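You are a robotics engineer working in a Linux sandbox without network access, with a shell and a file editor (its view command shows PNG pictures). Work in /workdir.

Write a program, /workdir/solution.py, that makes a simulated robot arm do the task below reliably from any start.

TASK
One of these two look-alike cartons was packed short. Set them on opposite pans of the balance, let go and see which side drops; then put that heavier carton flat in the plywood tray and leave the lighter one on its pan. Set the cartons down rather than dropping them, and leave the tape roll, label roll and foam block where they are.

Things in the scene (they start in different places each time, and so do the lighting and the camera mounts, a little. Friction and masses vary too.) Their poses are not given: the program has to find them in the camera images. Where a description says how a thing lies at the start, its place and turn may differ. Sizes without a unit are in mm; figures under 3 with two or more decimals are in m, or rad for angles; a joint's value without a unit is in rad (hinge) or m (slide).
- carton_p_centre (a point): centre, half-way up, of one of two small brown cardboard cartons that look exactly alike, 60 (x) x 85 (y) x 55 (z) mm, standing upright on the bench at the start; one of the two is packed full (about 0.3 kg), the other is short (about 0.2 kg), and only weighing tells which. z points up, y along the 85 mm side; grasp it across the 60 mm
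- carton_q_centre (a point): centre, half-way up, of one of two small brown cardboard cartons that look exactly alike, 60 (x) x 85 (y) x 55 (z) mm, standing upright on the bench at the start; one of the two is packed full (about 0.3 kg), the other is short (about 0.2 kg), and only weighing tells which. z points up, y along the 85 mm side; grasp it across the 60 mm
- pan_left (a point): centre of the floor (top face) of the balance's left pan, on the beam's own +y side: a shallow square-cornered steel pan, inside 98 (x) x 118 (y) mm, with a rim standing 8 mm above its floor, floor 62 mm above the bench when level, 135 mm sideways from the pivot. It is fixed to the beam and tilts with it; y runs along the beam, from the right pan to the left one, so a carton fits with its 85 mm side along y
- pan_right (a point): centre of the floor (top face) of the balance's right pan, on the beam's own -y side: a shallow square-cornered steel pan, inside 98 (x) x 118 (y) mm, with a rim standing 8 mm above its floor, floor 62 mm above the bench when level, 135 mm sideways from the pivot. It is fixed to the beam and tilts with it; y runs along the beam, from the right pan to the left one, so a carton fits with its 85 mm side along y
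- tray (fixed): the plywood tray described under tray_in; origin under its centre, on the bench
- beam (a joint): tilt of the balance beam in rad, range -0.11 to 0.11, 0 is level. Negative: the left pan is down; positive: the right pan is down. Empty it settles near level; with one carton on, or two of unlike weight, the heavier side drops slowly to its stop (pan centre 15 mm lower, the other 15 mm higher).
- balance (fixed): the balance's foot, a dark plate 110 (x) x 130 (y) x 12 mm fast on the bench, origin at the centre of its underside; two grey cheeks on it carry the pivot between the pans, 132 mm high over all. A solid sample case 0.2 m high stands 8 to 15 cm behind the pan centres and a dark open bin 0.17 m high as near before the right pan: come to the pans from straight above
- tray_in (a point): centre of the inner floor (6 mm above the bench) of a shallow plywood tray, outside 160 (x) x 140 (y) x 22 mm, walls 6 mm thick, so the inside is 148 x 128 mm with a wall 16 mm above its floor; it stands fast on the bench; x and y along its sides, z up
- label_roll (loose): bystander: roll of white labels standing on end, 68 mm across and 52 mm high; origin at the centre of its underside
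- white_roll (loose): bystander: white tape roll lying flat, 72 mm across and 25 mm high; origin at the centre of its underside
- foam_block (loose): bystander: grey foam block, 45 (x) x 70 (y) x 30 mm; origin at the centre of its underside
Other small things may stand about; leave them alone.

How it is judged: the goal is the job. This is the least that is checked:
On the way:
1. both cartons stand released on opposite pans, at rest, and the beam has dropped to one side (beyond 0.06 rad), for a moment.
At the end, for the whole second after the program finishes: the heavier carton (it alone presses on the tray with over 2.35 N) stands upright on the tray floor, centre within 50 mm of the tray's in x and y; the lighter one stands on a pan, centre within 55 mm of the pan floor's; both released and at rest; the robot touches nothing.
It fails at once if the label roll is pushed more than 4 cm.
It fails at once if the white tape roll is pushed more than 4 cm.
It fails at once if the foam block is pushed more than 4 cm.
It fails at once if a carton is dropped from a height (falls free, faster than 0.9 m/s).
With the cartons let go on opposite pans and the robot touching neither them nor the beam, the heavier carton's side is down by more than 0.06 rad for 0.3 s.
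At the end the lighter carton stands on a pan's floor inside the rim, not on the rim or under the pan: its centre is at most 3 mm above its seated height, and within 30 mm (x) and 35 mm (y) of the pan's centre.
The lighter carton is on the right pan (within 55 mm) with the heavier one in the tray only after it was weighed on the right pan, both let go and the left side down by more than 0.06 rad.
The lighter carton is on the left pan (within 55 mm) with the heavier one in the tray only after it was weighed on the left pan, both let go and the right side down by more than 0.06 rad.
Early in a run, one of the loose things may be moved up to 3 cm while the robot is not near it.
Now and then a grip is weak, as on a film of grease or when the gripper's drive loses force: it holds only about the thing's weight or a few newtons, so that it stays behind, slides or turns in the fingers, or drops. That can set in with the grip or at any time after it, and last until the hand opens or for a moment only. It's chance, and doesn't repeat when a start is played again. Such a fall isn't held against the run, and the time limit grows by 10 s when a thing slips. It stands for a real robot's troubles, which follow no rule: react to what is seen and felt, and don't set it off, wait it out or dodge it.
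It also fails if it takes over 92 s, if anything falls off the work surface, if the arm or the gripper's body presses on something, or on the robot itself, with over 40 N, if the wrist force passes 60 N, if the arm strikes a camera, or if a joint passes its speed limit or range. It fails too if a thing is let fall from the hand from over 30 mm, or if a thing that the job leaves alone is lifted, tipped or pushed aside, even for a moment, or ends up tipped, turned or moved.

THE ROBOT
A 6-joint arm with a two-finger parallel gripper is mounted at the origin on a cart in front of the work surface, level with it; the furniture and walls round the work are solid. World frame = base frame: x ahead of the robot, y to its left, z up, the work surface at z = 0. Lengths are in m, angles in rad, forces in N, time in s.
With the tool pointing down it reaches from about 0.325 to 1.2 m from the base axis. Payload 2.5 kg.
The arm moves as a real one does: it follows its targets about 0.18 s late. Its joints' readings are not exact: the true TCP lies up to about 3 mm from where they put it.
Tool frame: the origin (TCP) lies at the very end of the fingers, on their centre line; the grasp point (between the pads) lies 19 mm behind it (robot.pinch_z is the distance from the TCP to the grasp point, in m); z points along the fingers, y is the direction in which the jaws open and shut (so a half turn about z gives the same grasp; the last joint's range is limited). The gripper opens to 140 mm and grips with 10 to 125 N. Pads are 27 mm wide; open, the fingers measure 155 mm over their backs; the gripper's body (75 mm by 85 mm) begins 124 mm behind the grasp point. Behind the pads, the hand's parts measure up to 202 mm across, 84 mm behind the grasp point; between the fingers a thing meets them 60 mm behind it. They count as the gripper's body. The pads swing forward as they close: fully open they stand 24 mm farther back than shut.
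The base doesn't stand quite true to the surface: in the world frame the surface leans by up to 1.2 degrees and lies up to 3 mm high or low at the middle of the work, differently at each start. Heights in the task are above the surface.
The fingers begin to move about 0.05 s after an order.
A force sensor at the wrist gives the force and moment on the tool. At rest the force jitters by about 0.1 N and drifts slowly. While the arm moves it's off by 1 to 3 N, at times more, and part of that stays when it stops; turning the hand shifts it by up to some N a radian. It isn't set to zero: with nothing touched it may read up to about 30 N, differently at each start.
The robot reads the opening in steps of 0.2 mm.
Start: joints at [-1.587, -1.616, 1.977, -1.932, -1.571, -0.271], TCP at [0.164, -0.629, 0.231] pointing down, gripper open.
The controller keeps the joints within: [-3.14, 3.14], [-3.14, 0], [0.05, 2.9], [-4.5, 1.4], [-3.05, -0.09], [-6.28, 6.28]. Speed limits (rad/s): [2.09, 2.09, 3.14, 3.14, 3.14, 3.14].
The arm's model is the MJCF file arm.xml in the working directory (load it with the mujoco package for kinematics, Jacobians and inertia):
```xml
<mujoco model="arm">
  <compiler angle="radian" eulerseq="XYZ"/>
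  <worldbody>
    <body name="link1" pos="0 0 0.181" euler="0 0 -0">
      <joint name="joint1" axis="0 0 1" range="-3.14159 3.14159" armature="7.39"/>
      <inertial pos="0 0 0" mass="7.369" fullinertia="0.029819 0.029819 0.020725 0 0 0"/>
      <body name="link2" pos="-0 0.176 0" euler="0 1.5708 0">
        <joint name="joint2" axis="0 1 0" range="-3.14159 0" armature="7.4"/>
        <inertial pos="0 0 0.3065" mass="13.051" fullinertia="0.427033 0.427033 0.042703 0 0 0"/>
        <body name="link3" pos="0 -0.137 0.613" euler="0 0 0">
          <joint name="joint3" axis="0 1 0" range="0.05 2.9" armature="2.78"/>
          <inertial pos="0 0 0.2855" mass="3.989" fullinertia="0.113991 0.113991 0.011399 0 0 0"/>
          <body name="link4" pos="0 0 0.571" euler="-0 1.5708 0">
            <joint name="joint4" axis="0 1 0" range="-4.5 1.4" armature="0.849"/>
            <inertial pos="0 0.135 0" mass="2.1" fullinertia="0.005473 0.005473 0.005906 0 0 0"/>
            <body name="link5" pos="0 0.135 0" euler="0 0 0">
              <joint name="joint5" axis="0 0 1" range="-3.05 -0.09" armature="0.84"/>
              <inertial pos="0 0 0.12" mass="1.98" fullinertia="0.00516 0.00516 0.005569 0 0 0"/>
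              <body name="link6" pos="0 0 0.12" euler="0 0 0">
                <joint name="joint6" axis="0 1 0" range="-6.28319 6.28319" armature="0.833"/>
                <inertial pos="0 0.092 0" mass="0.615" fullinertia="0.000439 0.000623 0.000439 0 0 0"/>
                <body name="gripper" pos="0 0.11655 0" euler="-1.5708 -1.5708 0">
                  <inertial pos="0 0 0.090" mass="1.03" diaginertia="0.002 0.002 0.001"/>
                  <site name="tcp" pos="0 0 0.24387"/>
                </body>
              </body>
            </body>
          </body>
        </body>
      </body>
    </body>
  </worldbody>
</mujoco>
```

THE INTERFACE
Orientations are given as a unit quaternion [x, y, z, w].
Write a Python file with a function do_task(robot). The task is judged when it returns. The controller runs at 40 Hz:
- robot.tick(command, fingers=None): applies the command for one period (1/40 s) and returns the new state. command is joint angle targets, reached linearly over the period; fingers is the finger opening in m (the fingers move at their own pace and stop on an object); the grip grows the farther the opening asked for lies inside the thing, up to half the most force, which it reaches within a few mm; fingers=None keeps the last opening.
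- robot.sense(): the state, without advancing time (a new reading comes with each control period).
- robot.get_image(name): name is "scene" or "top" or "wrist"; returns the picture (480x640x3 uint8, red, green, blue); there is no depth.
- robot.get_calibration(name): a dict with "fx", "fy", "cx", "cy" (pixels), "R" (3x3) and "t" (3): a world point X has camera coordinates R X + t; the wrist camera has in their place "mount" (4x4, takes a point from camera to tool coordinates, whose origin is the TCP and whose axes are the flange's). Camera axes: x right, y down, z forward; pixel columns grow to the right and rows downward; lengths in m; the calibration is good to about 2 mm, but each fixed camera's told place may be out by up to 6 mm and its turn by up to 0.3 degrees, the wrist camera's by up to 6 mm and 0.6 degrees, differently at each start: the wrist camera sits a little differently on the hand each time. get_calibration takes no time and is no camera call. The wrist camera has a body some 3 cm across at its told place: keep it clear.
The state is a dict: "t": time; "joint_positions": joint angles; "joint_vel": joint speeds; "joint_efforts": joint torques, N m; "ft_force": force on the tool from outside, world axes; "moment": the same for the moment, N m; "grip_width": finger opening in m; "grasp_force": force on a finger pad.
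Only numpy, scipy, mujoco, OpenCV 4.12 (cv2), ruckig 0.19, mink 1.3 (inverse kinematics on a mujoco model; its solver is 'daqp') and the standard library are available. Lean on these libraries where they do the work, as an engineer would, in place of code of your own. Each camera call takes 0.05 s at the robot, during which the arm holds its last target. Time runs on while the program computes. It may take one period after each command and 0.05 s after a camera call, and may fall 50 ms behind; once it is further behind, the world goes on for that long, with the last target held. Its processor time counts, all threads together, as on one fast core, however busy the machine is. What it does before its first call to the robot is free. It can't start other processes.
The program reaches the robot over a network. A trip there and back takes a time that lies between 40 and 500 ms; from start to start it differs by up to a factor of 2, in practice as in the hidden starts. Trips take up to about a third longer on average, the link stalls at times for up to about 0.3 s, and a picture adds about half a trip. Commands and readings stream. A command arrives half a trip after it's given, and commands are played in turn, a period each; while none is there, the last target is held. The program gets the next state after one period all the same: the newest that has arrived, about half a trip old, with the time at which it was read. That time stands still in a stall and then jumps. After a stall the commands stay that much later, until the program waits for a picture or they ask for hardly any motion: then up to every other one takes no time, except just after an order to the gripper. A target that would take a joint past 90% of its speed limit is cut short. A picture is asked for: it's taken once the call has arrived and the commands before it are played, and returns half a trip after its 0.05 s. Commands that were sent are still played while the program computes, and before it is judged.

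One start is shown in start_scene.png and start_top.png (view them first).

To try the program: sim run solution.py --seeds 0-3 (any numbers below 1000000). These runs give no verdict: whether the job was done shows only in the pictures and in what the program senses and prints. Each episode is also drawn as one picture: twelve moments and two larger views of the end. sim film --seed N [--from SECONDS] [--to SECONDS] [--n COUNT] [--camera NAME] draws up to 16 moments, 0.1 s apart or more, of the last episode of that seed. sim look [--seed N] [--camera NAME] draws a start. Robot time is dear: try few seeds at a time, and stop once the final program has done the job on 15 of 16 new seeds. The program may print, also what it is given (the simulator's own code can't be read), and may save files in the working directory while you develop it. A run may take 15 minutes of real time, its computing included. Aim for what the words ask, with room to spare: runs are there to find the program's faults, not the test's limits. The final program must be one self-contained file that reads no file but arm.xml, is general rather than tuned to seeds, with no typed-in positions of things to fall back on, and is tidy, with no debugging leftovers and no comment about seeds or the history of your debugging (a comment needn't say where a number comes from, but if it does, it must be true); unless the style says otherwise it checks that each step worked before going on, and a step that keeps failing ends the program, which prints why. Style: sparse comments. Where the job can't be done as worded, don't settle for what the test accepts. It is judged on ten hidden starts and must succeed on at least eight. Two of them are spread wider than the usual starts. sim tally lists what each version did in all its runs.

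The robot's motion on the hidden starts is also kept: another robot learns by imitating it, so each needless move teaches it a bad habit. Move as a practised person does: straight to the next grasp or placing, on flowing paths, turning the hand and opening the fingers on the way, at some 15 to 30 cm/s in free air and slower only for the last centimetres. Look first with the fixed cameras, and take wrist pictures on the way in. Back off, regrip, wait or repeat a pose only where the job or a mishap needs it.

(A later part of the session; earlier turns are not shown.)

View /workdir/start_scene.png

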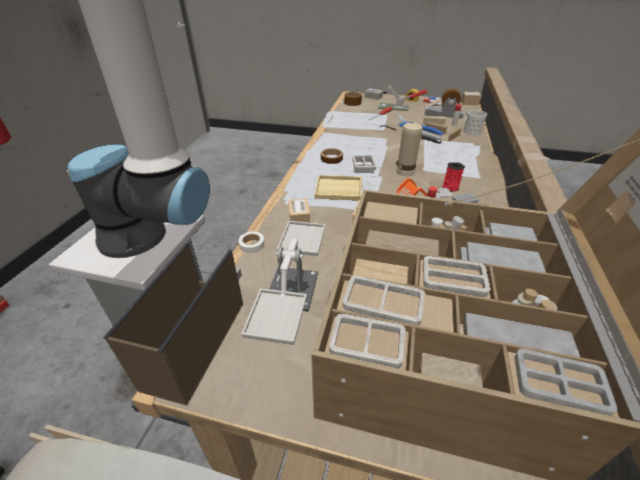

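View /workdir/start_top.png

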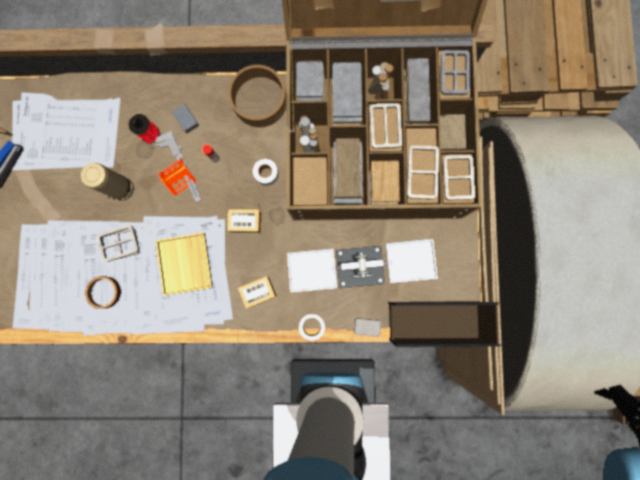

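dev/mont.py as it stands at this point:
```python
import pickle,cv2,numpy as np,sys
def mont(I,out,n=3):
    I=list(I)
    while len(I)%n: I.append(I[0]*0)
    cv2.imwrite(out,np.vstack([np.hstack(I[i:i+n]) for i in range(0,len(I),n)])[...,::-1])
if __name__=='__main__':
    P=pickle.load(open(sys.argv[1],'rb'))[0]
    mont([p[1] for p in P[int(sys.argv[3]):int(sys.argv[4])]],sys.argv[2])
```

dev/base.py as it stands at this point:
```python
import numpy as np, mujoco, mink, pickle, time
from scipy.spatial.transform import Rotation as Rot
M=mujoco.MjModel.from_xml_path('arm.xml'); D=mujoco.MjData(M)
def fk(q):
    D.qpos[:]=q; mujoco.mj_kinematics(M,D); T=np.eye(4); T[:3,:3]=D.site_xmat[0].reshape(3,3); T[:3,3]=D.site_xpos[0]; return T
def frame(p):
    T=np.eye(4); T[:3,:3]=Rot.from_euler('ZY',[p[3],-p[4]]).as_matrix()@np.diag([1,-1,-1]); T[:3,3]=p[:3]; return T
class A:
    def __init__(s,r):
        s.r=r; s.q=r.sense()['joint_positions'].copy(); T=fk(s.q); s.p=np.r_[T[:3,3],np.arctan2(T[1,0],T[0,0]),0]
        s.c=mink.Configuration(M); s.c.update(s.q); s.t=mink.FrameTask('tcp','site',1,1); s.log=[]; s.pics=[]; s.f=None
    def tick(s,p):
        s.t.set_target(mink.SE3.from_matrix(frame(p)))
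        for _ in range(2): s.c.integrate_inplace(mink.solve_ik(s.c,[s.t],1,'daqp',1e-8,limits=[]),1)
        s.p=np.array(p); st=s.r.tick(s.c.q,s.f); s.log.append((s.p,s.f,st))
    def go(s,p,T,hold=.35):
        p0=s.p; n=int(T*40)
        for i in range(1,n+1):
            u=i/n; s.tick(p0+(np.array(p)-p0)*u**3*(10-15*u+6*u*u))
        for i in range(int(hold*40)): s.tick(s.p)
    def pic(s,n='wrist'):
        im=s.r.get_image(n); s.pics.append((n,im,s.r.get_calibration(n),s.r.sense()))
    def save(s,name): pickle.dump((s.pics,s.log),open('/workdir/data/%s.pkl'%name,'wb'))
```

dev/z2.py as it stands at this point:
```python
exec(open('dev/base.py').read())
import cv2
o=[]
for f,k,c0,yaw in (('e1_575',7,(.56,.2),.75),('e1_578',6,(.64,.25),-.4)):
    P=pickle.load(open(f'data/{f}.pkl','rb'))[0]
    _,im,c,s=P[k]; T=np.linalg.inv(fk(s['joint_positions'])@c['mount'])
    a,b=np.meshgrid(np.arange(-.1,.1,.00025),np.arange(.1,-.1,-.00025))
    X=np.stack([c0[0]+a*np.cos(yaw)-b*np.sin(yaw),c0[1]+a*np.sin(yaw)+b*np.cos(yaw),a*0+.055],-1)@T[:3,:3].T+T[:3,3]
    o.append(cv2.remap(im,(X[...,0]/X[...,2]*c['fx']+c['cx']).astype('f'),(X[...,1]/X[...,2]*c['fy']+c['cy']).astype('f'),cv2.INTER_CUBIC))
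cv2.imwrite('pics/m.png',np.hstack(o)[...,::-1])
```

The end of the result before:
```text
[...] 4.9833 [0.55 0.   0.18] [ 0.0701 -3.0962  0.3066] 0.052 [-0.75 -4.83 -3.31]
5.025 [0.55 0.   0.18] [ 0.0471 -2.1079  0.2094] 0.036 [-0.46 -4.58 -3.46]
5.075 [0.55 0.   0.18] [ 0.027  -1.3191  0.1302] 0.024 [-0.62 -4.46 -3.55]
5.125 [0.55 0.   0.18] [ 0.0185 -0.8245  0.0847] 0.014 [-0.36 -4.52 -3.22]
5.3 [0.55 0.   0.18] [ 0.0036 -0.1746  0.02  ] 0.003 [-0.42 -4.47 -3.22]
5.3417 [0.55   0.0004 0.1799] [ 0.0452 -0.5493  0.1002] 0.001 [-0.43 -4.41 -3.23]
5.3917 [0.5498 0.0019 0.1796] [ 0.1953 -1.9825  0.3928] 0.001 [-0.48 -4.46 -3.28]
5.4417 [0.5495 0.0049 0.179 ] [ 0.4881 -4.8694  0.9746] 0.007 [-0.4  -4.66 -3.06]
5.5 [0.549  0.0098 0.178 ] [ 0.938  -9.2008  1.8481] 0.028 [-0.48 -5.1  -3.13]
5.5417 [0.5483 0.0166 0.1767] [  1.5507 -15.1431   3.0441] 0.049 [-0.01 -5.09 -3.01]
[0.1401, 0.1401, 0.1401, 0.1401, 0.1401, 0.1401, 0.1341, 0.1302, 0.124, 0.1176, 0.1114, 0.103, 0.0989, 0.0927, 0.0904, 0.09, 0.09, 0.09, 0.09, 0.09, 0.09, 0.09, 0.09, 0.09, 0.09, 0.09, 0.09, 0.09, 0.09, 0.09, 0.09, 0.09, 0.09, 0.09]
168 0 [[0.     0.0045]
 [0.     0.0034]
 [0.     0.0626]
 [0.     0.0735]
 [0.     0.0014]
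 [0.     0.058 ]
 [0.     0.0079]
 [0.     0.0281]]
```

```bash
cd /workdir; cat > dev/p2.py <<'E'


# ---------------------------------------------------------------- paths and clearance
# A hand pose is x, y, z, yaw, pitch of the TCP. The jaws open across the heading;
# at pitch 0 the fingers point down, and with positive pitch they point ahead.

PERIOD = 0.025
FAST, NEAR, CREEP = 0.28, 0.13, 0.02
ACCELERATION, TURN_RATE, TURN_ACCELERATION = 0.9, 1.5, 4.0
INNER_REACH = 0.325
Leg = namedtuple("Leg", "pose speed blend", defaults=(FAST, 0.0))


def shifted(pose, x=0.0, y=0.0, z=0.0):
    return pose + (x, y, z, 0, 0)


def backed(pose, distance):
    return shifted(pose, *frame(*pose)[:3, 2] * distance)


def trajectory(start, legs):
    """Poses per period. Each leg starts when the one before has `blend` to go, which rounds the corner."""
    pieces, begin, previous = [], 0, start
    for pose, speed, blend in legs:
        delta, previous = pose - previous, pose
        length, turn = np.linalg.norm(delta[:3]) + 1e-5, np.linalg.norm(delta[3:]) + 1e-5
        goal, profile = ruckig.InputParameter(1), ruckig.Trajectory(1)
        goal.target_position = [1.0]
        goal.max_velocity = [min(speed / length, TURN_RATE / turn)]
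        goal.max_acceleration = [min(ACCELERATION / length, TURN_ACCELERATION / turn)]
        goal.max_jerk = [7 * goal.max_acceleration[0]]
        ruckig.Ruckig(1).calculate(goal, profile)
        times = np.minimum(np.arange(PERIOD, profile.duration + PERIOD, PERIOD), profile.duration)
        done = np.array([profile.at_time(t)[0][0] for t in times])
        pieces.append((begin, done, delta))
        begin += int(np.sum((1 - done) * max(length, 0.1 * turn) > blend + 1e-9))
    path = np.tile(start, (max(b + len(done) for b, done, _ in pieces), 1))
    for begin, done, delta in pieces:
        path[begin:] += np.outer(np.pad(done, (0, len(path) - begin - len(done)), constant_values=1), delta)
    return path


def hand_solids(opening):
    """The hand and wrist as boxes in the frame of a hand pose, whose z runs from the TCP up the hand."""
    tip, w = pad_setback(opening), opening / 2
    rows = [(0, 0, 0.194, 0.0375, 0.066, 0.051), (0.065, 0, 0.2235, 0.02, 0.02, 0.02), (0, 0, 0.33, 0.055, 0.055, 0.09)]
    for s in (-1, 1):
        rows += [(0, s * (w + 0.004), tip + 0.03, 0.0135, 0.004, 0.03),
                 (0, s * (w + 0.01), tip + 0.066, 0.019, 0.01, 0.008),
                 (0, s * (w + 0.011), tip + 0.1, 0.019, 0.021, 0.031)]
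    solids = [Solid(np.eye(4), np.array(row[3:])) for row in rows]
    for solid, row in zip(solids, rows):
        solid.T[:3, 3] = row[:3]
    return solids


def clearance(poses, body, obstacles):
    """Gap between the body at each pose and each obstacle, by separating axes; at most 0.03."""
    hands = np.tile(np.eye(4), (len(poses), 1, 1))
    hands[:, :3, :3] = Rotation.from_euler("ZY", np.array(poses)[:, 3:] * (1, -1)).as_matrix()
    hands[:, :3, 3] = np.array(poses)[:, :3]
    rel = inv([o.T for o in obstacles]) @ (hands[:, None] @ np.array([b.T for b in body]))[:, :, None]
    a, b = np.array([s.half for s in body]), np.array([o.half for o in obstacles])
    gaps = (np.abs(rel[..., :3, 3]) - (np.abs(rel[..., :3, :3]) * a[:, None, None]).sum(-1) - b).max(-1)
    near = np.nonzero(gaps < 0.03)
    R, p = rel[near][:, :3, :3], rel[near][:, :3, 3]
    own = R.transpose(0, 2, 1)
    axes = np.concatenate([own] + [np.cross(own, e) for e in np.eye(3)], 1)
    axes /= np.linalg.norm(axes, axis=2, keepdims=True) + 1e-4
    apart = (np.abs(axes @ p[..., None]) - np.abs(axes @ R) @ a[near[1], :, None] - np.abs(axes) @ b[near[2], :, None])
    gaps[near] = np.maximum(gaps[near], np.where(np.abs(axes).max(2) > 0.5, apart[..., 0], -1).max(1))
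    return np.minimum(gaps.min(1), 0.03)


def route(start, goal, body, obstacles, lead_in=()):
    """The lowest smooth path up, across and down that keeps clear of the obstacles."""
    first = lead_in[-1].pose if lead_in else start
    ends = clearance([first, goal], body, obstacles) - 0.002
    across = goal[:2] - first[:2]
    share = np.clip(-first[:2] @ across / (across @ across + 1e-9), 0, 1)
    nearest = first + share * (goal - first)
    radius = np.linalg.norm(nearest[:2])
    for z, blend in itertools.product(np.arange(max(first[2], goal[2]), 0.34, 0.015), (0.08, 0.035)):
        legs = [*lead_in, Leg(np.r_[first[:2], z, first[3:]], FAST, min(blend, 0.6 * (z - first[2]))),
                Leg(np.r_[goal[:2], z, goal[3:]], FAST, min(1.5 * blend, np.linalg.norm(across))), Leg(goal)]
        if 0.1 < share < 0.9 and radius < INNER_REACH + 0.04:
            legs.insert(-2, Leg(np.r_[nearest[:2] * (INNER_REACH + 0.06) / radius, z, nearest[3:]], FAST, 0.055))
        path = trajectory(start, legs)
        samples = trajectory(first, legs[len(lead_in):])[::3]
        wanted = np.full((len(samples), len(obstacles)), 0.02)
        for end, gaps in zip((first, goal), ends):
            wanted = np.minimum(wanted, gaps + 0.25 * np.linalg.norm(samples[:, :2] - end[:2], axis=1)[:, None])
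        if (clearance(samples, body, obstacles) >= wanted).all():
            break
    return path


# ---------------------------------------------------------------- the arm

class Mishap(Exception):
    """A step went wrong in a way that a fresh look may put right."""


class Arm:
    def __init__(self, robot, model):
        self.robot, self.state = robot, robot.sense()
        self.target, self.probe = mink.Configuration(model), mink.Configuration(model)
        self.task = mink.FrameTask("tcp", "site", position_cost=1.0, orientation_cost=1.0)
        self.target.update(self.state["joint_positions"])
        self.pose = pose_of(self.hand())
        self.opening, self.held_width, self.mount = self.state["grip_width"], None, None

    def hand(self):
        """The measured frame of the hand pose."""
        self.probe.update(self.state["joint_positions"])
        return self.probe.get_transform_frame_to_world("tcp", "site").as_matrix() @ FLIP

    def solve(self, configuration, pose, steps):
        self.task.set_target(mink.SE3.from_matrix(frame(*pose) @ FLIP))
        for _ in range(steps):
            configuration.integrate_inplace(mink.solve_ik(configuration, [self.task], 1.0, "daqp", 1e-8, limits=[]), 1.0)
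        return configuration.q

    def can_reach(self, pose):
        """Whether a leaning hand stays inside the joint ranges and off the arm's own base."""
        if np.linalg.norm(backed(pose, 0.36)[:2]) < INNER_REACH:
            return False
        self.probe.update(self.target.q)
        for share in np.linspace(0.2, 1, 5):
            q = self.solve(self.probe, self.pose + share * (pose - self.pose), 2)
        low, high = self.probe.model.jnt_range.T
        return bool(((q > low + 0.15) & (q < high - 0.15)).all())

    def tick(self, pose=None):
        if pose is not None:
            self.pose = pose
            self.solve(self.target, pose, 2)
        self.state = self.robot.tick(self.target.q, self.opening)

    def wait(self, seconds):
        for _ in range(round(seconds / PERIOD)):
            self.tick()

    def settle(self, tolerance=0.003):
        for _ in range(60):
            now = pose_of(self.hand())
            if max(np.linalg.norm(now[:3] - self.pose[:3]), 0.15 * np.abs(wrap(now - self.pose)[3:]).max()) < tolerance:
                return
            self.tick()

    def follow(self, path, opening=None):
        """Play a path, opening the fingers once under way; brake if the load is lost or the hand hits something."""
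        rest = self.state["ft_force"]
        for i, pose in enumerate(path):
            if opening and i == len(path) // 2:
                self.opening = opening
            self.tick(pose)
            if np.linalg.norm(self.state["ft_force"] - rest) > 20:
                self.tick(path[max(i - 12, 0)])
                self.settle()
                raise Mishap("the hand met something")
            if self.load_lost():
                for k in i + np.cumsum(np.linspace(0.9, 0.1, 9)):
                    self.tick(np.array([np.interp(k, np.arange(len(path)), column) for column in path.T]))
                raise Mishap("the carton slipped out of the fingers")

    def move(self, *legs):
        self.follow(trajectory(self.pose, legs))

    def load_lost(self):
        return self.held_width is not None and self.state["grip_width"] < self.held_width - 0.005

    def grip(self, width):
        self.opening = width - 0.012
        for _ in range(40):
            self.tick()
            if self.state["grasp_force"] > 30 and abs(self.state["grip_width"] - width) < 0.004:
                self.held_width = width
                return
        raise Mishap("the grip did not take")

    def release(self, opening):
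        self.opening, self.held_width = opening, None
        for _ in range(60):
            self.tick()
            if self.state["grip_width"] > opening - 0.004:
                return
        raise Failure("the fingers do not open")

    def set_down(self, pose, beyond, firm):
        """Lower to `pose`, creeping the last millimetres until the load is felt to rest; True if it was."""
        above = shifted(pose, z=0.009)
        via = np.r_[pose[:2], max(above[2], (above[2] + self.pose[2]) / 2), pose[3:]]
        path = trajectory(self.pose, [Leg(via, NEAR, 0.02), Leg(above, NEAR, 0.002), Leg(shifted(pose, z=-beyond), CREEP)])
        forces = []
        for target in [*path, *[path[-1]] * 10]:
            self.tick(target)
            if self.load_lost():
                raise Mishap("the carton slipped out of the fingers")
            forces.append(self.state["ft_force"][2])
            z = self.hand()[2, 3]
            rise = forces[-1] - np.median(forces[-16:])
            if rise > (firm if z < above[2] else 6):
                self.tick(np.r_[target[:2], z, target[3:]])
                return True
        return False

    def picture(self, name):
        image, calibration = self.robot.get_image(name), self.robot.get_calibration(name)
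        self.state = self.robot.sense()
        return image, calibration

    def fixed_view(self, name):
        image, calibration = self.picture(name)
        return View(image, calibration, np.vstack([np.c_[calibration["R"], calibration["t"]], (0, 0, 0, 1)]))

    def wrist_view(self):
        self.settle()
        image, calibration = self.picture("wrist")
        view = View(image, calibration, inv(self.hand() @ FLIP @ self.mount))
        view.blocked = cv2.morphologyEx(cv2.inRange(image, (0, 0, 0), (42, 42, 42)) // 255, cv2.MORPH_OPEN,
                                        np.ones((9, 9), np.uint8))
        return view


# ---------------------------------------------------------------- the job

@dataclass(eq=False)
class Thing:
    T: np.ndarray
    half: np.ndarray
    edges: np.ndarray

    @property
    def solid(self):
        return Solid(self.T, self.half)


Grasp = namedtuple("Grasp", "cost pose width opening slide direct")
APPROACH, HOVER, SKIM = 0.075, 0.10, 0.003


def level(T):
    """A carton's frame turned so that z is its most upward axis and x its longer other one, and the half sizes."""
    up = int(np.abs(T[2, :3]).argmax())
    along, across = [i for i in range(3) if i != up]
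    x, z = T[:3, along], T[:3, up] * np.sign(T[2, up])
    out = T.copy()
    out[:3, :3] = np.c_[x, np.cross(z, x), z]
    return out, CARTON[[along, across, up]]


class Job:
    def __init__(self, arm):
        self.arm = arm
        self.bench_z, self.lead_in, self.load = 0.0, (), None
        top = arm.fixed_view("top")
        arm.mount = wrist_mount(*arm.picture("wrist"), arm.state["grip_width"])

        (score, T), = BALANCE_PICTURE.find(top)
        if score < 0.6:
            raise Failure("the balance is not in the top picture")
        self.balance = top.fit(balance_edges, pose_of(T), (0.01, 0.01, 0, 0.05, 0), top.mask([]), (5, 3, 2)).x
        self.balance_error = 0.008
        self.case = find_case(top, self.balance)
        self.case = self.case._replace(half=self.case.half + 0.005)
        (score, T), = TRAY_PICTURE.find(top, [self.case])
        if score < 0.6:
            raise Failure("the tray is not in the top picture")
        self.tray = frame(*top.fit(lambda x: moved(TRAY_EDGES, frame(*x)), pose_of(T)[:4], (0.01, 0.01, 0, 0.1),
                                   top.mask([]), (4, 3, 2)).x)

        taken = [self.case, Solid(self.tray, TRAY), Solid(frame(*self.balance[:4]), FOOT)]
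        found = [T for score, T in find_cartons(top, taken)[:2] if score > 0.62]
        self.cartons = [Thing(T, CARTON, CARTON_EDGES) for T in (found + [None, None])[:2]]
        taken += [Solid(T, CARTON) for T in found]
        self.bystanders = []
        for picture, half, edges in ((LABEL_ROLL_PICTURE, LABEL_ROLL, ring_edges(LABEL_ROLL)),
                                     (TAPE_ROLL_PICTURE, TAPE_ROLL, ring_edges(TAPE_ROLL)),
                                     (FOAM_PICTURE, FOAM, box_edges(FOAM, GREY))):
            (score, T), = picture.find(top, taken)
            if score > 0.55:
                self.bystanders.append(Thing(T @ frame(z=half[2]), half, edges))
                taken.append(self.bystanders[-1].solid)

    # What is where

    def obstacles(self, carton):
        """Everything but this carton, the bench first."""
        foot, pans = frame(*self.balance[:4]), [pan_solid(self.balance, side) for side in (LEFT, RIGHT)]
        bin_centre = pans[1].T[:3, 3] * (1, 1, 0) + (-0.14, -0.05, BIN_TOP / 2)
        solids = [Solid(frame(z=self.bench_z - 0.5), np.array([2, 2, 0.5])), *pans, self.case,
                  Solid(foot @ frame(z=FOOT[2]), FOOT),
                  Solid(foot @ frame(z=BALANCE_TOP / 2), np.array([0.022, 0.035, BALANCE_TOP / 2])),
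                  Solid(pan_floor(self.balance, 0) @ frame(z=0.031), np.array([0.08, 0.009, 0.031])),
                  Solid(frame(*bin_centre), np.array([0.055, 0.15, BIN_TOP / 2])),
                  Solid(self.tray @ frame(z=TRAY[2]), TRAY)]
        for thing in self.cartons + self.bystanders:
            if thing is not carton and thing.T is not None:
                solids.append(thing.solid)
                if thing.half[0] == thing.half[1] and carton.T is not None:
                    dx, dy = (carton.T - thing.T)[:2, 3]
                    solids[-1] = Solid(frame(*thing.T[:3, 3], np.arctan2(dy, dx)), thing.half)
        return solids

    def floor(self, place):
        return self.tray @ frame(z=TRAY_FLOOR) if place == "tray" else pan_floor(self.balance, place)

    def stands_in(self, carton, place):
        """Whether the carton stands upright and flat inside the tray or a pan."""
        if carton.T is None:
            return False
        T = inv(self.floor(place)) @ carton.T
        inside = TRAY[:2] - TRAY_WALL if place == "tray" else PAN[:2] - 0.003
        return (T[2, 2] > 0.993 and abs(T[2, 3] - CARTON[2]) < 0.008
                and (np.abs(apply(T, SIGNS * CARTON)[:, :2]) < inside + 0.004).all()
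                and (np.abs(T[:2, 3]) < 0.04).all())

    def pan_under(self, carton):
        for side in (LEFT, RIGHT):
            if carton.T is not None:
                x, y, z = (inv(self.floor(side)) @ carton.T)[:3, 3]
                if abs(x) < PAN[0] and abs(y) < PAN[1] and z > -0.01:
                    return side
        return None

    def tilt_beam(self, tilt):
        """Note a new tilt of the beam; cartons on the pans go with them."""
        riders = [(c, inv(self.floor(0)) @ c.T) for c in self.cartons if self.pan_under(c)]
        self.balance[4] = tilt
        for carton, T in riders:
            carton.T = self.floor(0) @ T

    def sight_balance(self, view, hidden_by=()):
        edges, mask, error = balance_edges(self.balance), view.mask(hidden_by), self.balance_error
        T, = view.search(edges, [np.eye(4)], disc(2.5 * error, 0.003), mask, 1)
        fit = view.fit(balance_edges, shifted(self.balance, *T[:3, 3]), (error, error, 0.004, 0.012, 0.004), mask,
                       prior=self.balance)
        if fit.count > 15 and fit.support > 0.45:
            self.balance, self.balance_error = fit.x, 0.004

    def sight(self, view, thing, radius, turn=0.3, heights=(0,), hidden_by=()):
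        """Find a thing near where it is thought to be; True if it was seen."""
        pans = [pan_solid(self.balance, side) for side in (LEFT, RIGHT) if thing.T[2, 3] < PAN_FLOOR - 0.02]
        frames = [frame(z=z) @ thing.T @ frame(yaw=a) for a in span(turn, 0.1) for z in heights]
        lean = 0.004 if thing.T[2, 2] > 0.999 and thing.T[2, 3] < PAN_FLOOR - 0.02 else 0.04
        fit = view.locate(thing.edges, frames, disc(radius, 0.004), (0.01, 0.01, 0.005, 0.1, lean, lean),
                          [*pans, *hidden_by], keep=3 if turn else 1)
        seen = fit.support > 0.55 and fit.count > 0.11 * len(thing.edges) + 8
        if seen:
            thing.T = fit.x
        return seen

    def sight_carton(self, carton):
        """A wrist picture of a carton to be picked, and of whatever stands close to it."""
        view = self.arm.wrist_view()
        others = [t for t in self.cartons + self.bystanders if t is not carton and t.T is not None]
        if np.linalg.norm((self.floor(LEFT) - carton.T)[:2, 3]) < 0.17 and not self.pan_under(carton):
            self.sight_balance(view)
        if not self.sight(view, carton, 0.048):
            raise Mishap("the carton is not where it was")
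        if carton.T[2, 3] < CARTON[2] + 0.008:
            self.bench_z = carton.T[2, 3] - level(carton.T)[1][2]
        for thing in others:
            if np.linalg.norm((thing.T - carton.T)[:2, 3]) < 0.135:
                self.sight(view, thing, 0.04, 0.1 * (thing.half[0] != thing.half[1]), hidden_by=[carton.solid])

    def sight_load(self, view):
        """How the held carton sits in the fingers: it may have slid or turned."""
        hand, pad = self.arm.hand(), frame(z=0.02)
        frames = [hand @ pad @ frame(pitch=a) @ inv(pad) @ self.load for a in span(0.9, 0.1)]
        sigma = (0.01, 0.003, 0.01, 0.02, 0.1, 0.02)
        fit = view.fit(lambda x: moved(CARTON_EDGES, hand @ self.load @ frame(*x)), np.zeros(6), sigma, view.mask([]))
        fit = fit._replace(x=hand @ self.load @ frame(*fit.x))
        if fit.support < 0.7:
            fit = view.locate(CARTON_EDGES, frames, disc(0.036, 0.003)[:, [0, 2, 1]] @ hand[:3, :3].T, sigma, keep=5)
        if fit.support > 0.55 and fit.count > 20:
            self.load = inv(hand) @ fit.x

    # Planning

    def grasp_options(self, T):
        """Ways to grip a carton at T, cheapest first. Only an upright hand across the short side can place it."""
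        base, half = level(T)
        options = []
        for quarter in range(4):
            along, across = half[[quarter % 2, 1 - quarter % 2]]
            axes = pose_of(base @ frame(yaw=quarter * np.pi / 2))
            axes[3] = self.arm.pose[3] + wrap(axes[3] - self.arm.pose[3])
            turning = 0.1 * abs(axes[3] - self.arm.pose[3]) + 0.3 * max(abs(axes[3]) - 3.5, 0)
            ways = [(x, depth, 0, 40 * abs(x) + 30 * (0.033 - depth))
                    for x in (0, -0.012, 0.012, -0.022, 0.022, -0.03, 0.03) if abs(x) < along - 0.01
                    for depth in (0.033, 0.022)]
            ways += [(bite - along, 0.033, lean, 3 + 4 * lean + 40 * (0.04 - bite))
                     for bite in (0.04, 0.028, 0.018) for lean in (0.35, 0.6, 0.85, 1.1)]
            for (x, depth, lean, cost), (gap, tight) in itertools.product(ways, ((0.012, 0), (0.006, 0.8))):
                tip = apply(frame(*axes), np.array([x, 0, half[2] - depth]))
                pose = backed(np.r_[tip, axes[3], axes[4] + lean], -pad_setback(2 * across))
                direct = quarter % 2 == 0 and not lean
                options.append(Grasp(cost + tight + turning + 4 * (not direct), pose, 2 * across, 2 * (across + gap),
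                                     None, direct))
        return sorted(options, key=lambda g: g.cost)

    def plan_slide(self, carton, grasp, obstacles):
        """The shortest level shift after which the carton can be lifted, or be gripped anew from above."""
        base, half = level(carton.T)
        load = Solid(inv(frame(*grasp.pose)) @ base, half)
        column = [Solid(base @ frame(z=0.1), half + (0, 0, 0.09))]
        if not grasp.direct:
            column.append(Solid(base @ frame(z=0.1), np.array([0.02, half[1] + 0.022, 0.1])))
            column.append(Solid(base @ frame(z=0.15), np.array([0.02, half[1] + 0.046, 0.1])))
        obstacles = [o for o in obstacles[1:] if o.T[2, 3] + o.half[2] > base[2, 3] - half[2] + 0.018 or base[2, 3] < 0.036]
        if grasp.direct and (self.pan_under(carton) or clearance(np.zeros((1, 5)), column, obstacles).min() > 0.001):
            return np.zeros(3)
        angles = np.arange(24) * np.pi / 12
        ways = np.c_[np.cos(angles), np.sin(angles), 0 * angles, 0 * angles, 0 * angles]
        body = [*hand_solids(grasp.opening), load]
        start = shifted(grasp.pose, z=SKIM)
        least = np.minimum(clearance([start], body, obstacles) - 0.001, 0.006)
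        for distance in np.arange(0.008, 0.17, 0.008):
            ways = ways[(clearance(start + distance * ways, body, obstacles) >= least).all(1)
                        & (base[0, 3] + distance * ways[:, 0] > min(base[0, 3] - 0.01, INNER_REACH + 0.06))]
            if not len(ways):
                break
            room = clearance(distance * ways, column, obstacles).min(1)
            if room.max() > 0.008:
                return distance * ways[room.argmax(), :3]
        return None

    def plan_grasp(self, carton):
        obstacles, options = self.obstacles(carton), self.grasp_options(carton.T)
        for margin in (0.004, 0.0):
            for grasp in options:
                body = hand_solids(grasp.opening)
                if clearance([grasp.pose], body, obstacles).min() < margin:
                    continue
                way_in = [backed(grasp.pose, d) for d in np.arange(0.015, HOVER + 0.01, 0.015)]
                if clearance(way_in, body, obstacles).min() < margin:
                    continue
                if abs(grasp.pose[4]) > 0.3 and not self.arm.can_reach(way_in[-1]):
                    continue
                slide = self.plan_slide(carton, grasp, obstacles)
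                if slide is not None:
                    return grasp._replace(slide=slide, cost=grasp.cost + 20 * np.linalg.norm(slide))
        return None

    # Moves

    def travel(self, goal, carton, opening=None):
        """Go to a pose, carrying this carton or with an empty hand."""
        body = hand_solids(max(opening or 0, self.arm.held_width or self.arm.opening))
        obstacles = self.obstacles(carton)
        if self.arm.held_width:
            body.append(Solid(self.load, CARTON))
        elif carton.T is not None:
            obstacles.append(carton.solid)
        path, self.lead_in = route(self.arm.pose, goal, body, obstacles, self.lead_in), ()
        self.arm.follow(path, opening)

    def approach(self, carton):
        """Hover over a carton, look, and return the grasp planned from that look."""
        grasp = self.plan_grasp(carton) or self.grasp_options(carton.T)[0]
        for _ in range(3):
            self.travel(backed(grasp.pose, HOVER), carton, grasp.opening)
            self.sight_carton(carton)
            grasp = self.plan_grasp(carton)
            if grasp is None:
                raise Mishap("there is no room for the fingers at the carton")
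            if np.abs(grasp.pose - self.arm.pose)[3:].max() < 0.7:
                break
        return grasp

    def take(self, carton, grasp):
        arm = self.arm
        arm.opening = grasp.opening
        ready = backed(grasp.pose, min(APPROACH, np.linalg.norm((arm.pose - grasp.pose)[:3])))
        self.lead_in = [Leg(ready, FAST, 0.02)]
        arm.move(Leg(ready, FAST, 0.008), Leg(grasp.pose, NEAR))
        arm.settle()
        arm.grip(grasp.width)
        self.load = inv(frame(*grasp.pose)) @ carton.T
        self.lead_in = [Leg(shifted(grasp.pose, *grasp.slide + (0, 0, SKIM)), NEAR, 0.004)] if grasp.slide.any() else ()

    def let_go(self, carton, opening):
        carton.T = frame(*self.arm.pose) @ self.load
        self.arm.release(opening)
        self.lead_in = [Leg(backed(self.arm.pose, 0.06), FAST, 0.02)] if abs(self.arm.pose[4]) > 0.2 else ()

    def pick(self, carton, grasp=None):
        """Grip a carton across its short side, first drawing it into the open if it stands hemmed in."""
        for _ in range(4):
            grasp = grasp or self.approach(carton)
            self.take(carton, grasp)
            if grasp.direct:
                return
            free = shifted(grasp.pose, *grasp.slide)
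            self.arm.move(Leg(shifted(grasp.pose, z=SKIM), NEAR, 0.002), Leg(shifted(free, z=SKIM), NEAR))
            self.arm.set_down(free, 0.003, 2.0)
            self.let_go(carton, grasp.opening)
            grasp = None
        raise Failure("the carton cannot be drawn into the open")

    def placing_pose(self, place):
        """The hand pose that sets the held carton flat in the middle of a floor, with the least turn."""
        floor = self.floor(place)
        if place != "tray":
            room = self.case.T[0, 3] - self.case.half[0] - floor[0, 3]
            floor = frame(x=-np.clip(0.078 - room, 0, 0.01)) @ floor
        turns = np.arange(0, 2 * np.pi, np.pi / 2 if place == "tray" else np.pi)
        poses = [pose_of(floor @ frame(z=CARTON[2], yaw=a) @ inv(self.load)) for a in turns]
        for pose in poses:
            pose[3] = self.arm.pose[3] + wrap(pose[3] - self.arm.pose[3])
        return min(poses, key=lambda p: abs(p[3] - self.arm.pose[3]) + max(abs(p[3]) - 4.5, 0))

    def put(self, carton, place):
        arm = self.arm
        carton.T = None
        self.travel(shifted(self.placing_pose(place), z=0.05), carton)
        view = arm.wrist_view()
        self.sight_load(view)
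        held = [Solid(arm.hand() @ self.load, CARTON)]
        if place == "tray":
            fit = view.locate(TRAY_EDGES, [self.tray], disc(0.02, 0.003), (0.008, 0.008, 0.004, 0.02, 0, 0), held)
            if fit.support > 0.5:
                self.tray = fit.x
        else:
            self.sight_balance(view, held)
        if not arm.set_down(self.placing_pose(place), 0.012, 1.5):
            raise Mishap("the carton found no floor")
        self.let_go(carton, 2 * CARTON[1] + 0.02)

    def read_beam(self, carton, side):
        """The beam's tilt, from how high this carton rides on its pan."""
        view = self.arm.wrist_view()
        if not self.sight(view, carton, 0.02, 0.1, span(0.03, 0.01)):
            raise Mishap("the carton is not on its pan")
        height = (inv(self.floor(side)) @ carton.T)[2, 3] - CARTON[2]
        seen = carton.T
        self.tilt_beam(self.balance[4] + side * height / PAN_ARM)
        carton.T = seen
        return self.balance[4]

    def weigh(self, carton, side):
        """Stand clear above the carton set down last, and watch until the beam rests on a stop."""
        self.travel(backed(self.arm.pose, HOVER - 0.02), carton)
        before = None
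        for _ in range(25):
            tilt = self.read_beam(carton, side)
            if before is not None and abs(tilt) > 0.075 and abs(tilt - before) < 0.012:
                return RIGHT if tilt > 0 else LEFT
            before = tilt
            self.arm.wait(0.3)
        raise Failure("the beam does not drop to either side")

    def look_under_pan(self, carton):
        """Look for a carton that the top camera missed, slantwise under the left pan."""
        centre = self.floor(LEFT)[:2, 3]
        heading = self.arm.pose[3] + wrap(self.balance[3] + np.pi - self.arm.pose[3])
        self.travel(backed(np.r_[centre, CARTON[2], heading, 0.7], 0.15), carton, 0.1)
        view = self.arm.wrist_view()
        self.sight_balance(view)
        hidden_by = [pan_solid(self.balance, LEFT)] + [c.solid for c in self.cartons if c.T is not None]
        frames = [frame(*centre, self.bench_z + CARTON[2], a) for a in np.arange(0, np.pi, 0.1)]
        fit = view.locate(CARTON_EDGES, frames, disc(0.11, 0.005), (0.01, 0.01, 0.003, 0.1, 0, 0), hidden_by, keep=8)
        if fit.support < 0.55 or fit.count < 15:
            raise Failure("only one carton is to be seen")
        carton.T = fit.x

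    def run(self):
        def effort(carton):
            grasp = carton.T is not None and self.plan_grasp(carton)
            return grasp.cost if grasp else np.inf

        first, second = self.cartons
        first, second = sorted(self.cartons, key=effort)
        for carton, side in ((first, RIGHT), (second, LEFT)):
            if carton.T is None:
                self.look_under_pan(carton)
            self.pick(carton)
            self.put(carton, side)
            if side == RIGHT:
                self.tilt_beam(BEAM_STOP)
        side = self.weigh(second, LEFT)
        heavy = first if side == RIGHT else second
        self.pick(heavy, self.plan_grasp(heavy) if side == LEFT else None)
        self.put(heavy, "tray")
        self.travel(backed(self.arm.pose, HOVER), heavy)
        print(self.sight(self.arm.wrist_view(), heavy, 0.02), self.stands_in(heavy, "tray"))


def do_task(robot):
    model = mujoco.MjModel.from_xml_path("arm.xml")
    try:
        Job(Arm(robot, model)).run()
    except (Failure, Mishap) as reason:
        print("Stopped:", reason)
E
cat > dev/hooks.py <<'E'


# ---- development hooks
import pickle, time, functools
np.set_printoptions(precision=4, suppress=True, linewidth=160)
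LOG, PICS, FITS, NOW, VIEWS = [], [], [], [0], []
def _wrap(cls, name, show=None):
    f = getattr(cls, name)
    @functools.wraps(f)
    def g(self, *a, **k):
        t0, c0 = NOW[0], time.process_time()
        try: r = f(self, *a, **k)
        except Exception as e:
            print('%.2f %s raised %r' % (NOW[0], name, e)); raise
        txt = show(self, a, r) if show else ''
        if txt is not None: print('%.2f-%.2f %s %s' % (t0, NOW[0], name, txt))
        return r
    setattr(cls, name, g)
_tick, _pic, _fit, _vi = Arm.tick, Arm.picture, View.fit, View.__init__
def tick(self, pose=None):
    _tick(self, pose); NOW[0] = self.state['t']; LOG.append((self.pose, self.opening, self.state))
    if 'INJECT' in globals(): INJECT(self)
def picture(self, name):
    r = _pic(self, name); NOW[0] = self.state['t']; return r
def vi(self, im, c, w):
    _vi(self, im, c, w); self.k = len(PICS); PICS.append((im, c, w, NOW[0], []))
def fit(self, model, *a, **k):
    r = _fit(self, model, *a, **k); PICS[self.k][4].append((model(r.x), r.support, r.count)); return r
Arm.tick, Arm.picture, View.fit, View.__init__ = tick, picture, fit, vi
def last(): 
    e=max(PICS[-1][4][-3:],key=lambda e:e[1]*e[2]); return '(%.2f %d)'%e[1:]
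_wrap(Job, 'plan_grasp', lambda s, a, r: r and 'cost %.2f %s open %.3f slide %s %s' % (r.cost, r.pose, r.opening, r.slide, r.direct))
_wrap(Job, 'sight', lambda s, a, r: '%s %s %s' % (r, pose_of(a[1].T), last()))
_wrap(Job, 'sight_balance', lambda s, a, r: '%s (%.2f %d)' % (s.balance, *PICS[-1][4][-1][1:]))
_wrap(Job, 'sight_load', lambda s, a, r: '%s (%.2f %d)' % (pose_of(s.load), *PICS[-1][4][-1][1:]))
_wrap(Job, 'read_beam', lambda s, a, r: '%.3f' % r)
_wrap(Job, 'travel', lambda s, a, r: '%s' % a[0])
_wrap(Arm, 'set_down', lambda s, a, r: '%s dz %.1f mm' % (r, 1e3 * (s.pose[2] - a[0][2])))
_wrap(Arm, 'grip', lambda s, a, r: '%.4f' % s.state['grip_width'])
_do = do_task
def do_task(robot):
    try: _do(robot)
    finally:
        name = '/workdir/data/r_%06d.pkl' % (PICS[0][0].sum() % 1000000)
        pickle.dump((PICS, LOG), open(name, 'wb')); print('end %.2f' % NOW[0], name)
E
cat > dev/show.py <<'E'
import sys
__name__='x'
exec(open('dev/t1.py').read())
from mont import mont
P,LOG=pickle.load(open(sys.argv[1],'rb')); out=[]
for im,c,w,t,fits in P:
    v=View(im,c,w); o=im.copy()
    for e,s,n in fits:
        if s>.45: draw(v,e,o,(0,200,0) if s>.65 else (255,0,0))
    cv2.putText(o,'%.1f'%t,(5,25),0,.8,(255,0,255),2); out.append(o)
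a,b=(int(x) for x in sys.argv[2:4]) if len(sys.argv)>2 else (2,14)
mont(out[a:b],'pics/m.png',3)
E
cat > dev/tri.py <<'E'
__name__='x'
exec(open('dev/t1.py').read())
import base
d=pickle.load(open('data/g0.pkl','rb'))
c=d['top_c']; W=np.eye(4); W[:3,:3]=c['R']; W[:3,3]=c['t']; top=View(d['top'],c,W)
c=d['scene_c']; W=np.eye(4); W[:3,:3]=c['R']; W[:3,3]=c['t']; sc=View(d['scene'],c,W)
w=View(d['wrist'],d['wrist_c'],inv(base.fk(d['s']['joint_positions'])@d['wrist_c']['mount']))
o=d['top'].copy();o2=d['scene'].copy()
for px in ((341,298),(313,308),(405,60),(350,260)):
  for z,col in zip((-.2,-.1,0,.1,.2),((255,0,0),(255,255,0),(0,255,0),(0,255,255),(255,0,255))):
    X=w.on_plane(np.array([px],float),z)
    cv2.circle(o,tuple(np.int32(top.project(X)[0])),2,col,-1);cv2.circle(o2,tuple(np.int32(sc.project(X)[0])),2,col,-1)
cv2.imwrite('pics/m.png',cv2.resize(np.hstack([o[200:,380:],o2[200:,:260]])[...,::-1],None,fx=3,fy=3))
E
python dev/tri.py
```

View /workdir/pics/m.png

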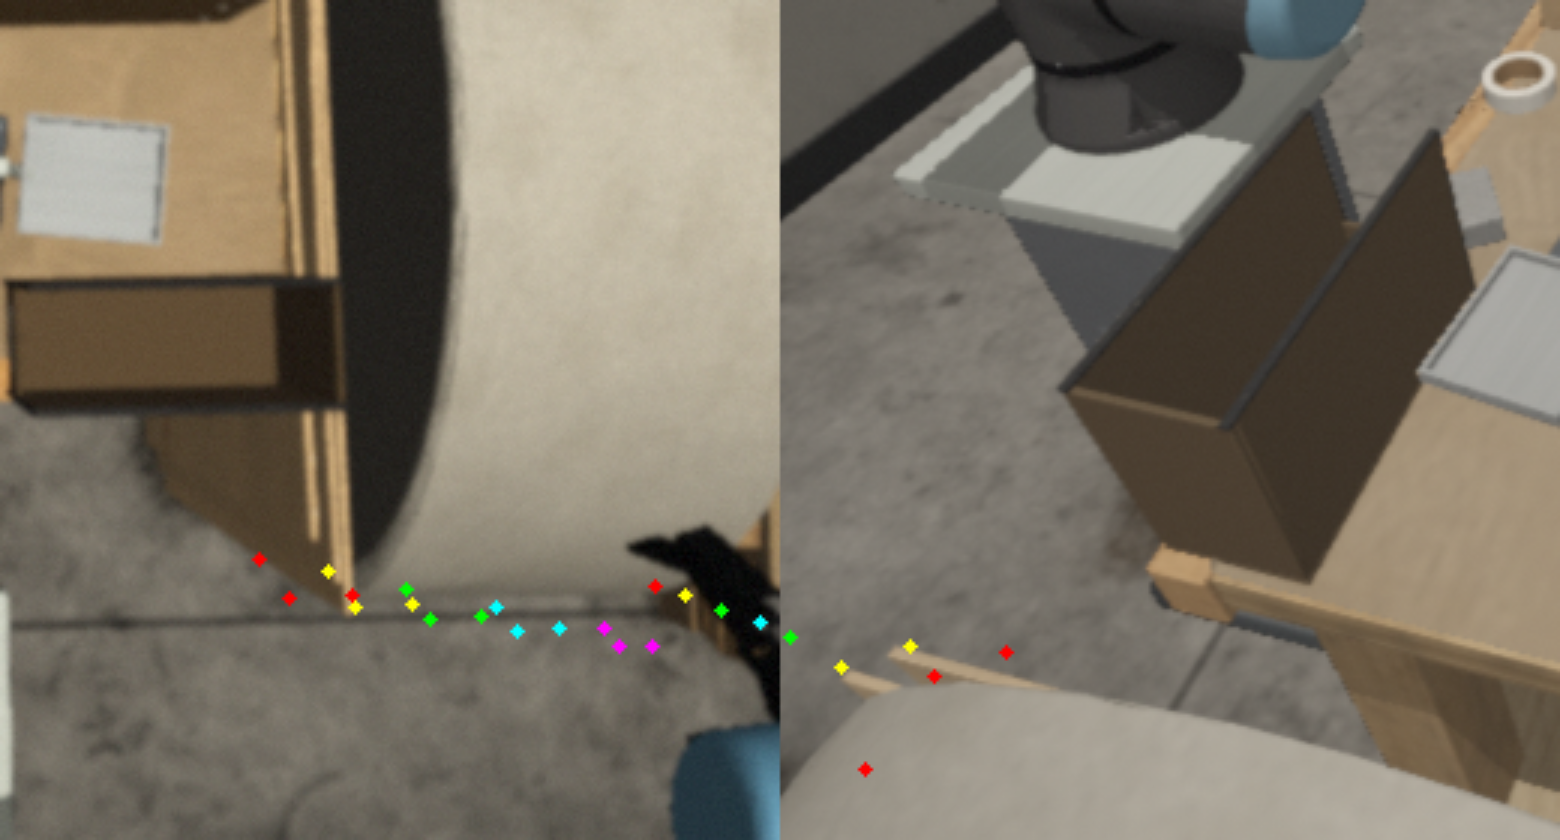

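```bash
cd /workdir; cat > dev/mk.sh <<'E'
cat dev/p1.py dev/p2.py > solution.py; cat solution.py dev/hooks.py $1 > dbg.py
E
sh dev/mk.sh; sim run dbg.py --seeds 0
```

```text
seed 0: ran (7.82 s, 0.17 s of it while the program computed)
  peaks (forces smoothed over 0.04 s; joint_speed as a share of its limit): {'wrist_N': 14.3, 'joint_speed': 0.31}
  printed:
    0.23-0.23 plan_grasp cost 0.10 [ 0.482   0.193   0.0188 -2.3562  0.    ] open 0.084 slide [0. 0. 0.] True
    0.23-0.23 plan_grasp cost 0.03 [ 0.594   0.158   0.0188 -1.5708  0.    ] open 0.084 slide [0. 0. 0.] True
    0.23-0.23 plan_grasp cost 0.03 [ 0.594   0.158   0.0188 -1.5708  0.    ] open 0.084 slide [0. 0. 0.] True
    0.23-4.53 travel [ 0.594   0.158   0.1188 -1.5708  0.    ]
    4.86-4.86 sight True [ 0.5905  0.157   0.0304 -1.6324 -0.0005] (0.88 76)
    4.86-4.86 sight True [ 0.4901  0.2052  0.0294 -2.2783 -0.0002] (0.92 40)
    4.86-4.86 plan_grasp cost 0.01 [ 0.5905  0.157   0.0217 -1.6324 -0.0005] open 0.084 slide [0. 0. 0.] True
    6.18-6.41 grip 0.0585
    6.46 travel raised Mishap('the hand met something')
    Stopped: the hand met something
    end 6.46 /workdir/data/r_829530.pkl
seed 0 drawn, picture: /workdir/pics/film_5_0.png
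1 run
```

```bash
cd /workdir; cat > dev/log.py <<'E'
import pickle,sys,numpy as np,base
np.set_printoptions(precision=1,suppress=True,linewidth=170,floatmode='fixed')
P,L=pickle.load(open(sys.argv[1],'rb')); a,b=map(float,sys.argv[2:4]); k=int(sys.argv[4]) if len(sys.argv)>4 else 1
for p,o,s in [l for l in L if a<=l[2]['t']<=b][::k]:
    print('%.2f'%s['t'],p[:3]*1e3,base.fk(s['joint_positions'])[:3,3]*1e3,'o %.1f w %.1f g %.1f'%(o*1e3,s['grip_width']*1e3,s['grasp_force']),s['ft_force']-L[0][2]['ft_force'])
E
python dev/log.py data/r_829530.pkl 6.0 6.5
```

```text
6.01 [590.5 157.0  21.7] [590.5 156.9  34.2] o 84.0 w 84.0 g 0.0 [ 0.8  0.4 -0.7]
6.03 [590.5 157.0  21.7] [590.5 156.9  32.1] o 84.0 w 84.0 g 0.0 [ 0.8  0.0 -0.8]
6.06 [590.5 157.0  21.7] [590.4 156.9  30.2] o 84.0 w 84.0 g 0.0 [ 0.9  0.0 -1.0]
6.08 [590.5 157.0  21.7] [590.4 156.9  28.5] o 84.0 w 84.0 g 0.0 [ 0.7  0.4 -1.2]
6.11 [590.5 157.0  21.7] [590.4 156.9  27.2] o 84.0 w 84.0 g 0.0 [ 0.7  0.2 -0.9]
6.13 [590.5 157.0  21.7] [590.3 156.9  26.1] o 84.0 w 84.0 g 0.0 [ 0.4 -0.2 -0.9]
6.16 [590.5 157.0  21.7] [590.3 156.9  25.2] o 84.0 w 84.0 g 0.0 [ 0.6  0.0 -0.6]
6.18 [590.5 157.0  21.7] [590.3 156.9  24.5] o 84.0 w 84.0 g 0.0 [ 0.8 -0.1 -0.4]
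6.21 [590.5 157.0  21.7] [590.4 156.9  23.9] o 48.0 w 84.0 g 0.0 [ 0.8 -0.4 -0.4]
6.23 [590.5 157.0  21.7] [590.4 156.9  23.5] o 48.0 w 84.0 g 0.0 [ 0.7 -0.5 -0.4]
6.26 [590.5 157.0  21.7] [590.4 157.0  23.1] o 48.0 w 84.0 g 0.0 [ 0.7 -0.4 -0.5]
6.28 [590.5 157.0  21.7] [590.4 157.0  22.8] o 48.0 w 84.0 g 0.0 [ 0.6 -0.2 -0.5]
6.31 [590.5 157.0  21.7] [590.4 157.0  22.6] o 48.0 w 81.6 g 0.0 [ 0.7 -0.2 -0.6]
6.33 [590.5 157.0  21.7] [590.4 157.0  22.4] o 48.0 w 76.0 g 0.0 [ 0.8 -0.2 -0.4]
6.36 [590.5 157.0  21.7] [590.4 157.0  22.3] o 48.0 w 70.0 g 0.0 [ 0.9 -0.1 -0.5]
6.38 [590.5 157.0  21.7] [590.4 157.0  22.2] o 48.0 w 63.7 g 0.0 [ 0.9 -0.1 -0.4]
6.41 [590.5 157.0  21.7] [590.5 157.0  22.1] o 48.0 w 58.5 g 53.9 [-15.7  -0.7  45.9]
6.43 [590.5 157.0  21.8] [591.0 157.0  22.4] o 48.0 w 58.1 g 64.2 [ 0.1  0.8 12.6]
6.46 [590.5 157.0  21.8] [591.0 157.0  22.4] o 48.0 w 58.1 g 63.6 [-0.7 -0.3 10.0]
```

```bash
cd /workdir; python - <<'E'
s=open('dev/p2.py').read()
s=s.replace('''        self.opening = width - 0.012
        for _ in range(40):
            self.tick()
            if self.state["grasp_force"] > 30''','''        """Close gently, rising a little as the pads bite, because they swing forward."""
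        start = self.pose
        for _ in range(40):
            self.opening = max(self.opening - (0.005 if self.opening > width + 0.007 else 0.0012), width - 0.012)
            self.tick(shifted(start, z=0.0007 * (self.opening < width + 0.007)))
            if self.state["grasp_force"] > 30''')
s=s.replace('''        rest = self.state["ft_force"]
''','').replace('''self.state["ft_force"] - rest) > 20''','''self.state["ft_force"] - self.free_force) > 25''')
s=s.replace('''        self.opening, self.held_width, self.mount =''','''        self.free_force = self.state["ft_force"]
        self.opening, self.held_width, self.mount =''')
s=s.replace('''        view = View(image, calibration, inv(self.hand()''','''        self.free_force = self.state["ft_force"]
        view = View(image, calibration, inv(self.hand()''')
s=s.replace('''        arm.settle()
        arm.grip''','''        arm.settle(0.007)
        arm.grip''').replace("self.load = inv(frame(*grasp.pose)) @ carton.T","self.load = inv(frame(*grasp.pose)) @ carton.T")
open('dev/p2.py','w').write(s)
E
sh dev/mk.sh; sim run dbg.py --seeds 0
```

```text
seed 0: ran (21.77 s, 0.2 s of it while the program computed)
  peaks (forces smoothed over 0.04 s; joint_speed as a share of its limit): {'wrist_N': 13.28, 'joint_speed': 0.48}
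  printed:
    0.23-0.23 plan_grasp cost 0.10 [ 0.482   0.193   0.0188 -2.3562  0.    ] open 0.084 slide [0. 0. 0.] True
    0.23-0.23 plan_grasp cost 0.03 [ 0.594   0.158   0.0188 -1.5708  0.    ] open 0.084 slide [0. 0. 0.] True
    0.23-0.23 plan_grasp cost 0.03 [ 0.594   0.158   0.0188 -1.5708  0.    ] open 0.084 slide [0. 0. 0.] True
    0.23-4.42 travel [ 0.594   0.158   0.1188 -1.5708  0.    ]
    4.76-4.76 sight True [ 0.5905  0.157   0.0305 -1.6321 -0.0005] (0.88 76)
    4.76-4.76 sight True [ 0.4901  0.2052  0.0294 -2.2779 -0.0002] (0.92 40)
    4.76-4.76 plan_grasp cost 0.01 [ 0.5905  0.157   0.0218 -1.6321 -0.0005] open 0.084 slide [0. 0. 0.] True
    6.03-6.38 grip 0.0587
    6.38-9.31 travel [ 0.5641 -0.2976  0.1308 -1.5077  0.    ]
    9.67-9.67 sight_load [ 0.0004 -0.0004  0.0096  0.0006 -0.0135] (0.89 70)
    9.67-9.67 sight_balance [ 0.5557 -0.1661  0.0012  1.6354 -0.0002] (0.87 37)
    9.67-10.94 set_down True dz -2.3 mm
    11.14-11.14 plan_grasp cost 0.08 [ 0.4901  0.2052  0.0207 -2.2779 -0.0002] open 0.084 slide [0. 0. 0.] True
    11.14-13.87 travel [ 0.4901  0.2052  0.1207 -2.2779 -0.0002]
    14.22-14.22 sight True [ 0.4914  0.2047  0.0309 -2.2935 -0.0008] (0.89 77)
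    14.22-14.22 plan_grasp cost 0.00 [ 0.4914  0.2047  0.0222 -2.2935 -0.0008] open 0.084 slide [0. 0. 0.] True
    15.45-15.80 grip 0.0587
    15.80-17.52 travel [ 0.5468 -0.0285  0.1471 -1.5062 -0.11  ]
    17.94-17.94 sight_load [ 0.0009 -0.0005  0.0092 -0.0014 -0.0132] (0.86 67)
    17.94-17.94 sight_balance [ 0.5555 -0.1672  0.0036  1.6368  0.1102] (0.55 27)
    17.94-19.07 set_down True dz -0.8 mm
    19.27-20.04 travel [ 0.5474 -0.0364  0.1778 -1.5034 -0.097 ]
    20.38-20.38 sight False [ 0.5465 -0.0305  0.1072 -1.5048 -0.1102] (0.53 46)
    20.38 read_beam raised Mishap('the carton is not on its pan')
    Stopped: the carton is not on its pan
    end 20.38 /workdir/data/r_829530.pkl
seed 0 drawn, picture: /workdir/pics/film_6_0.png
1 run
```

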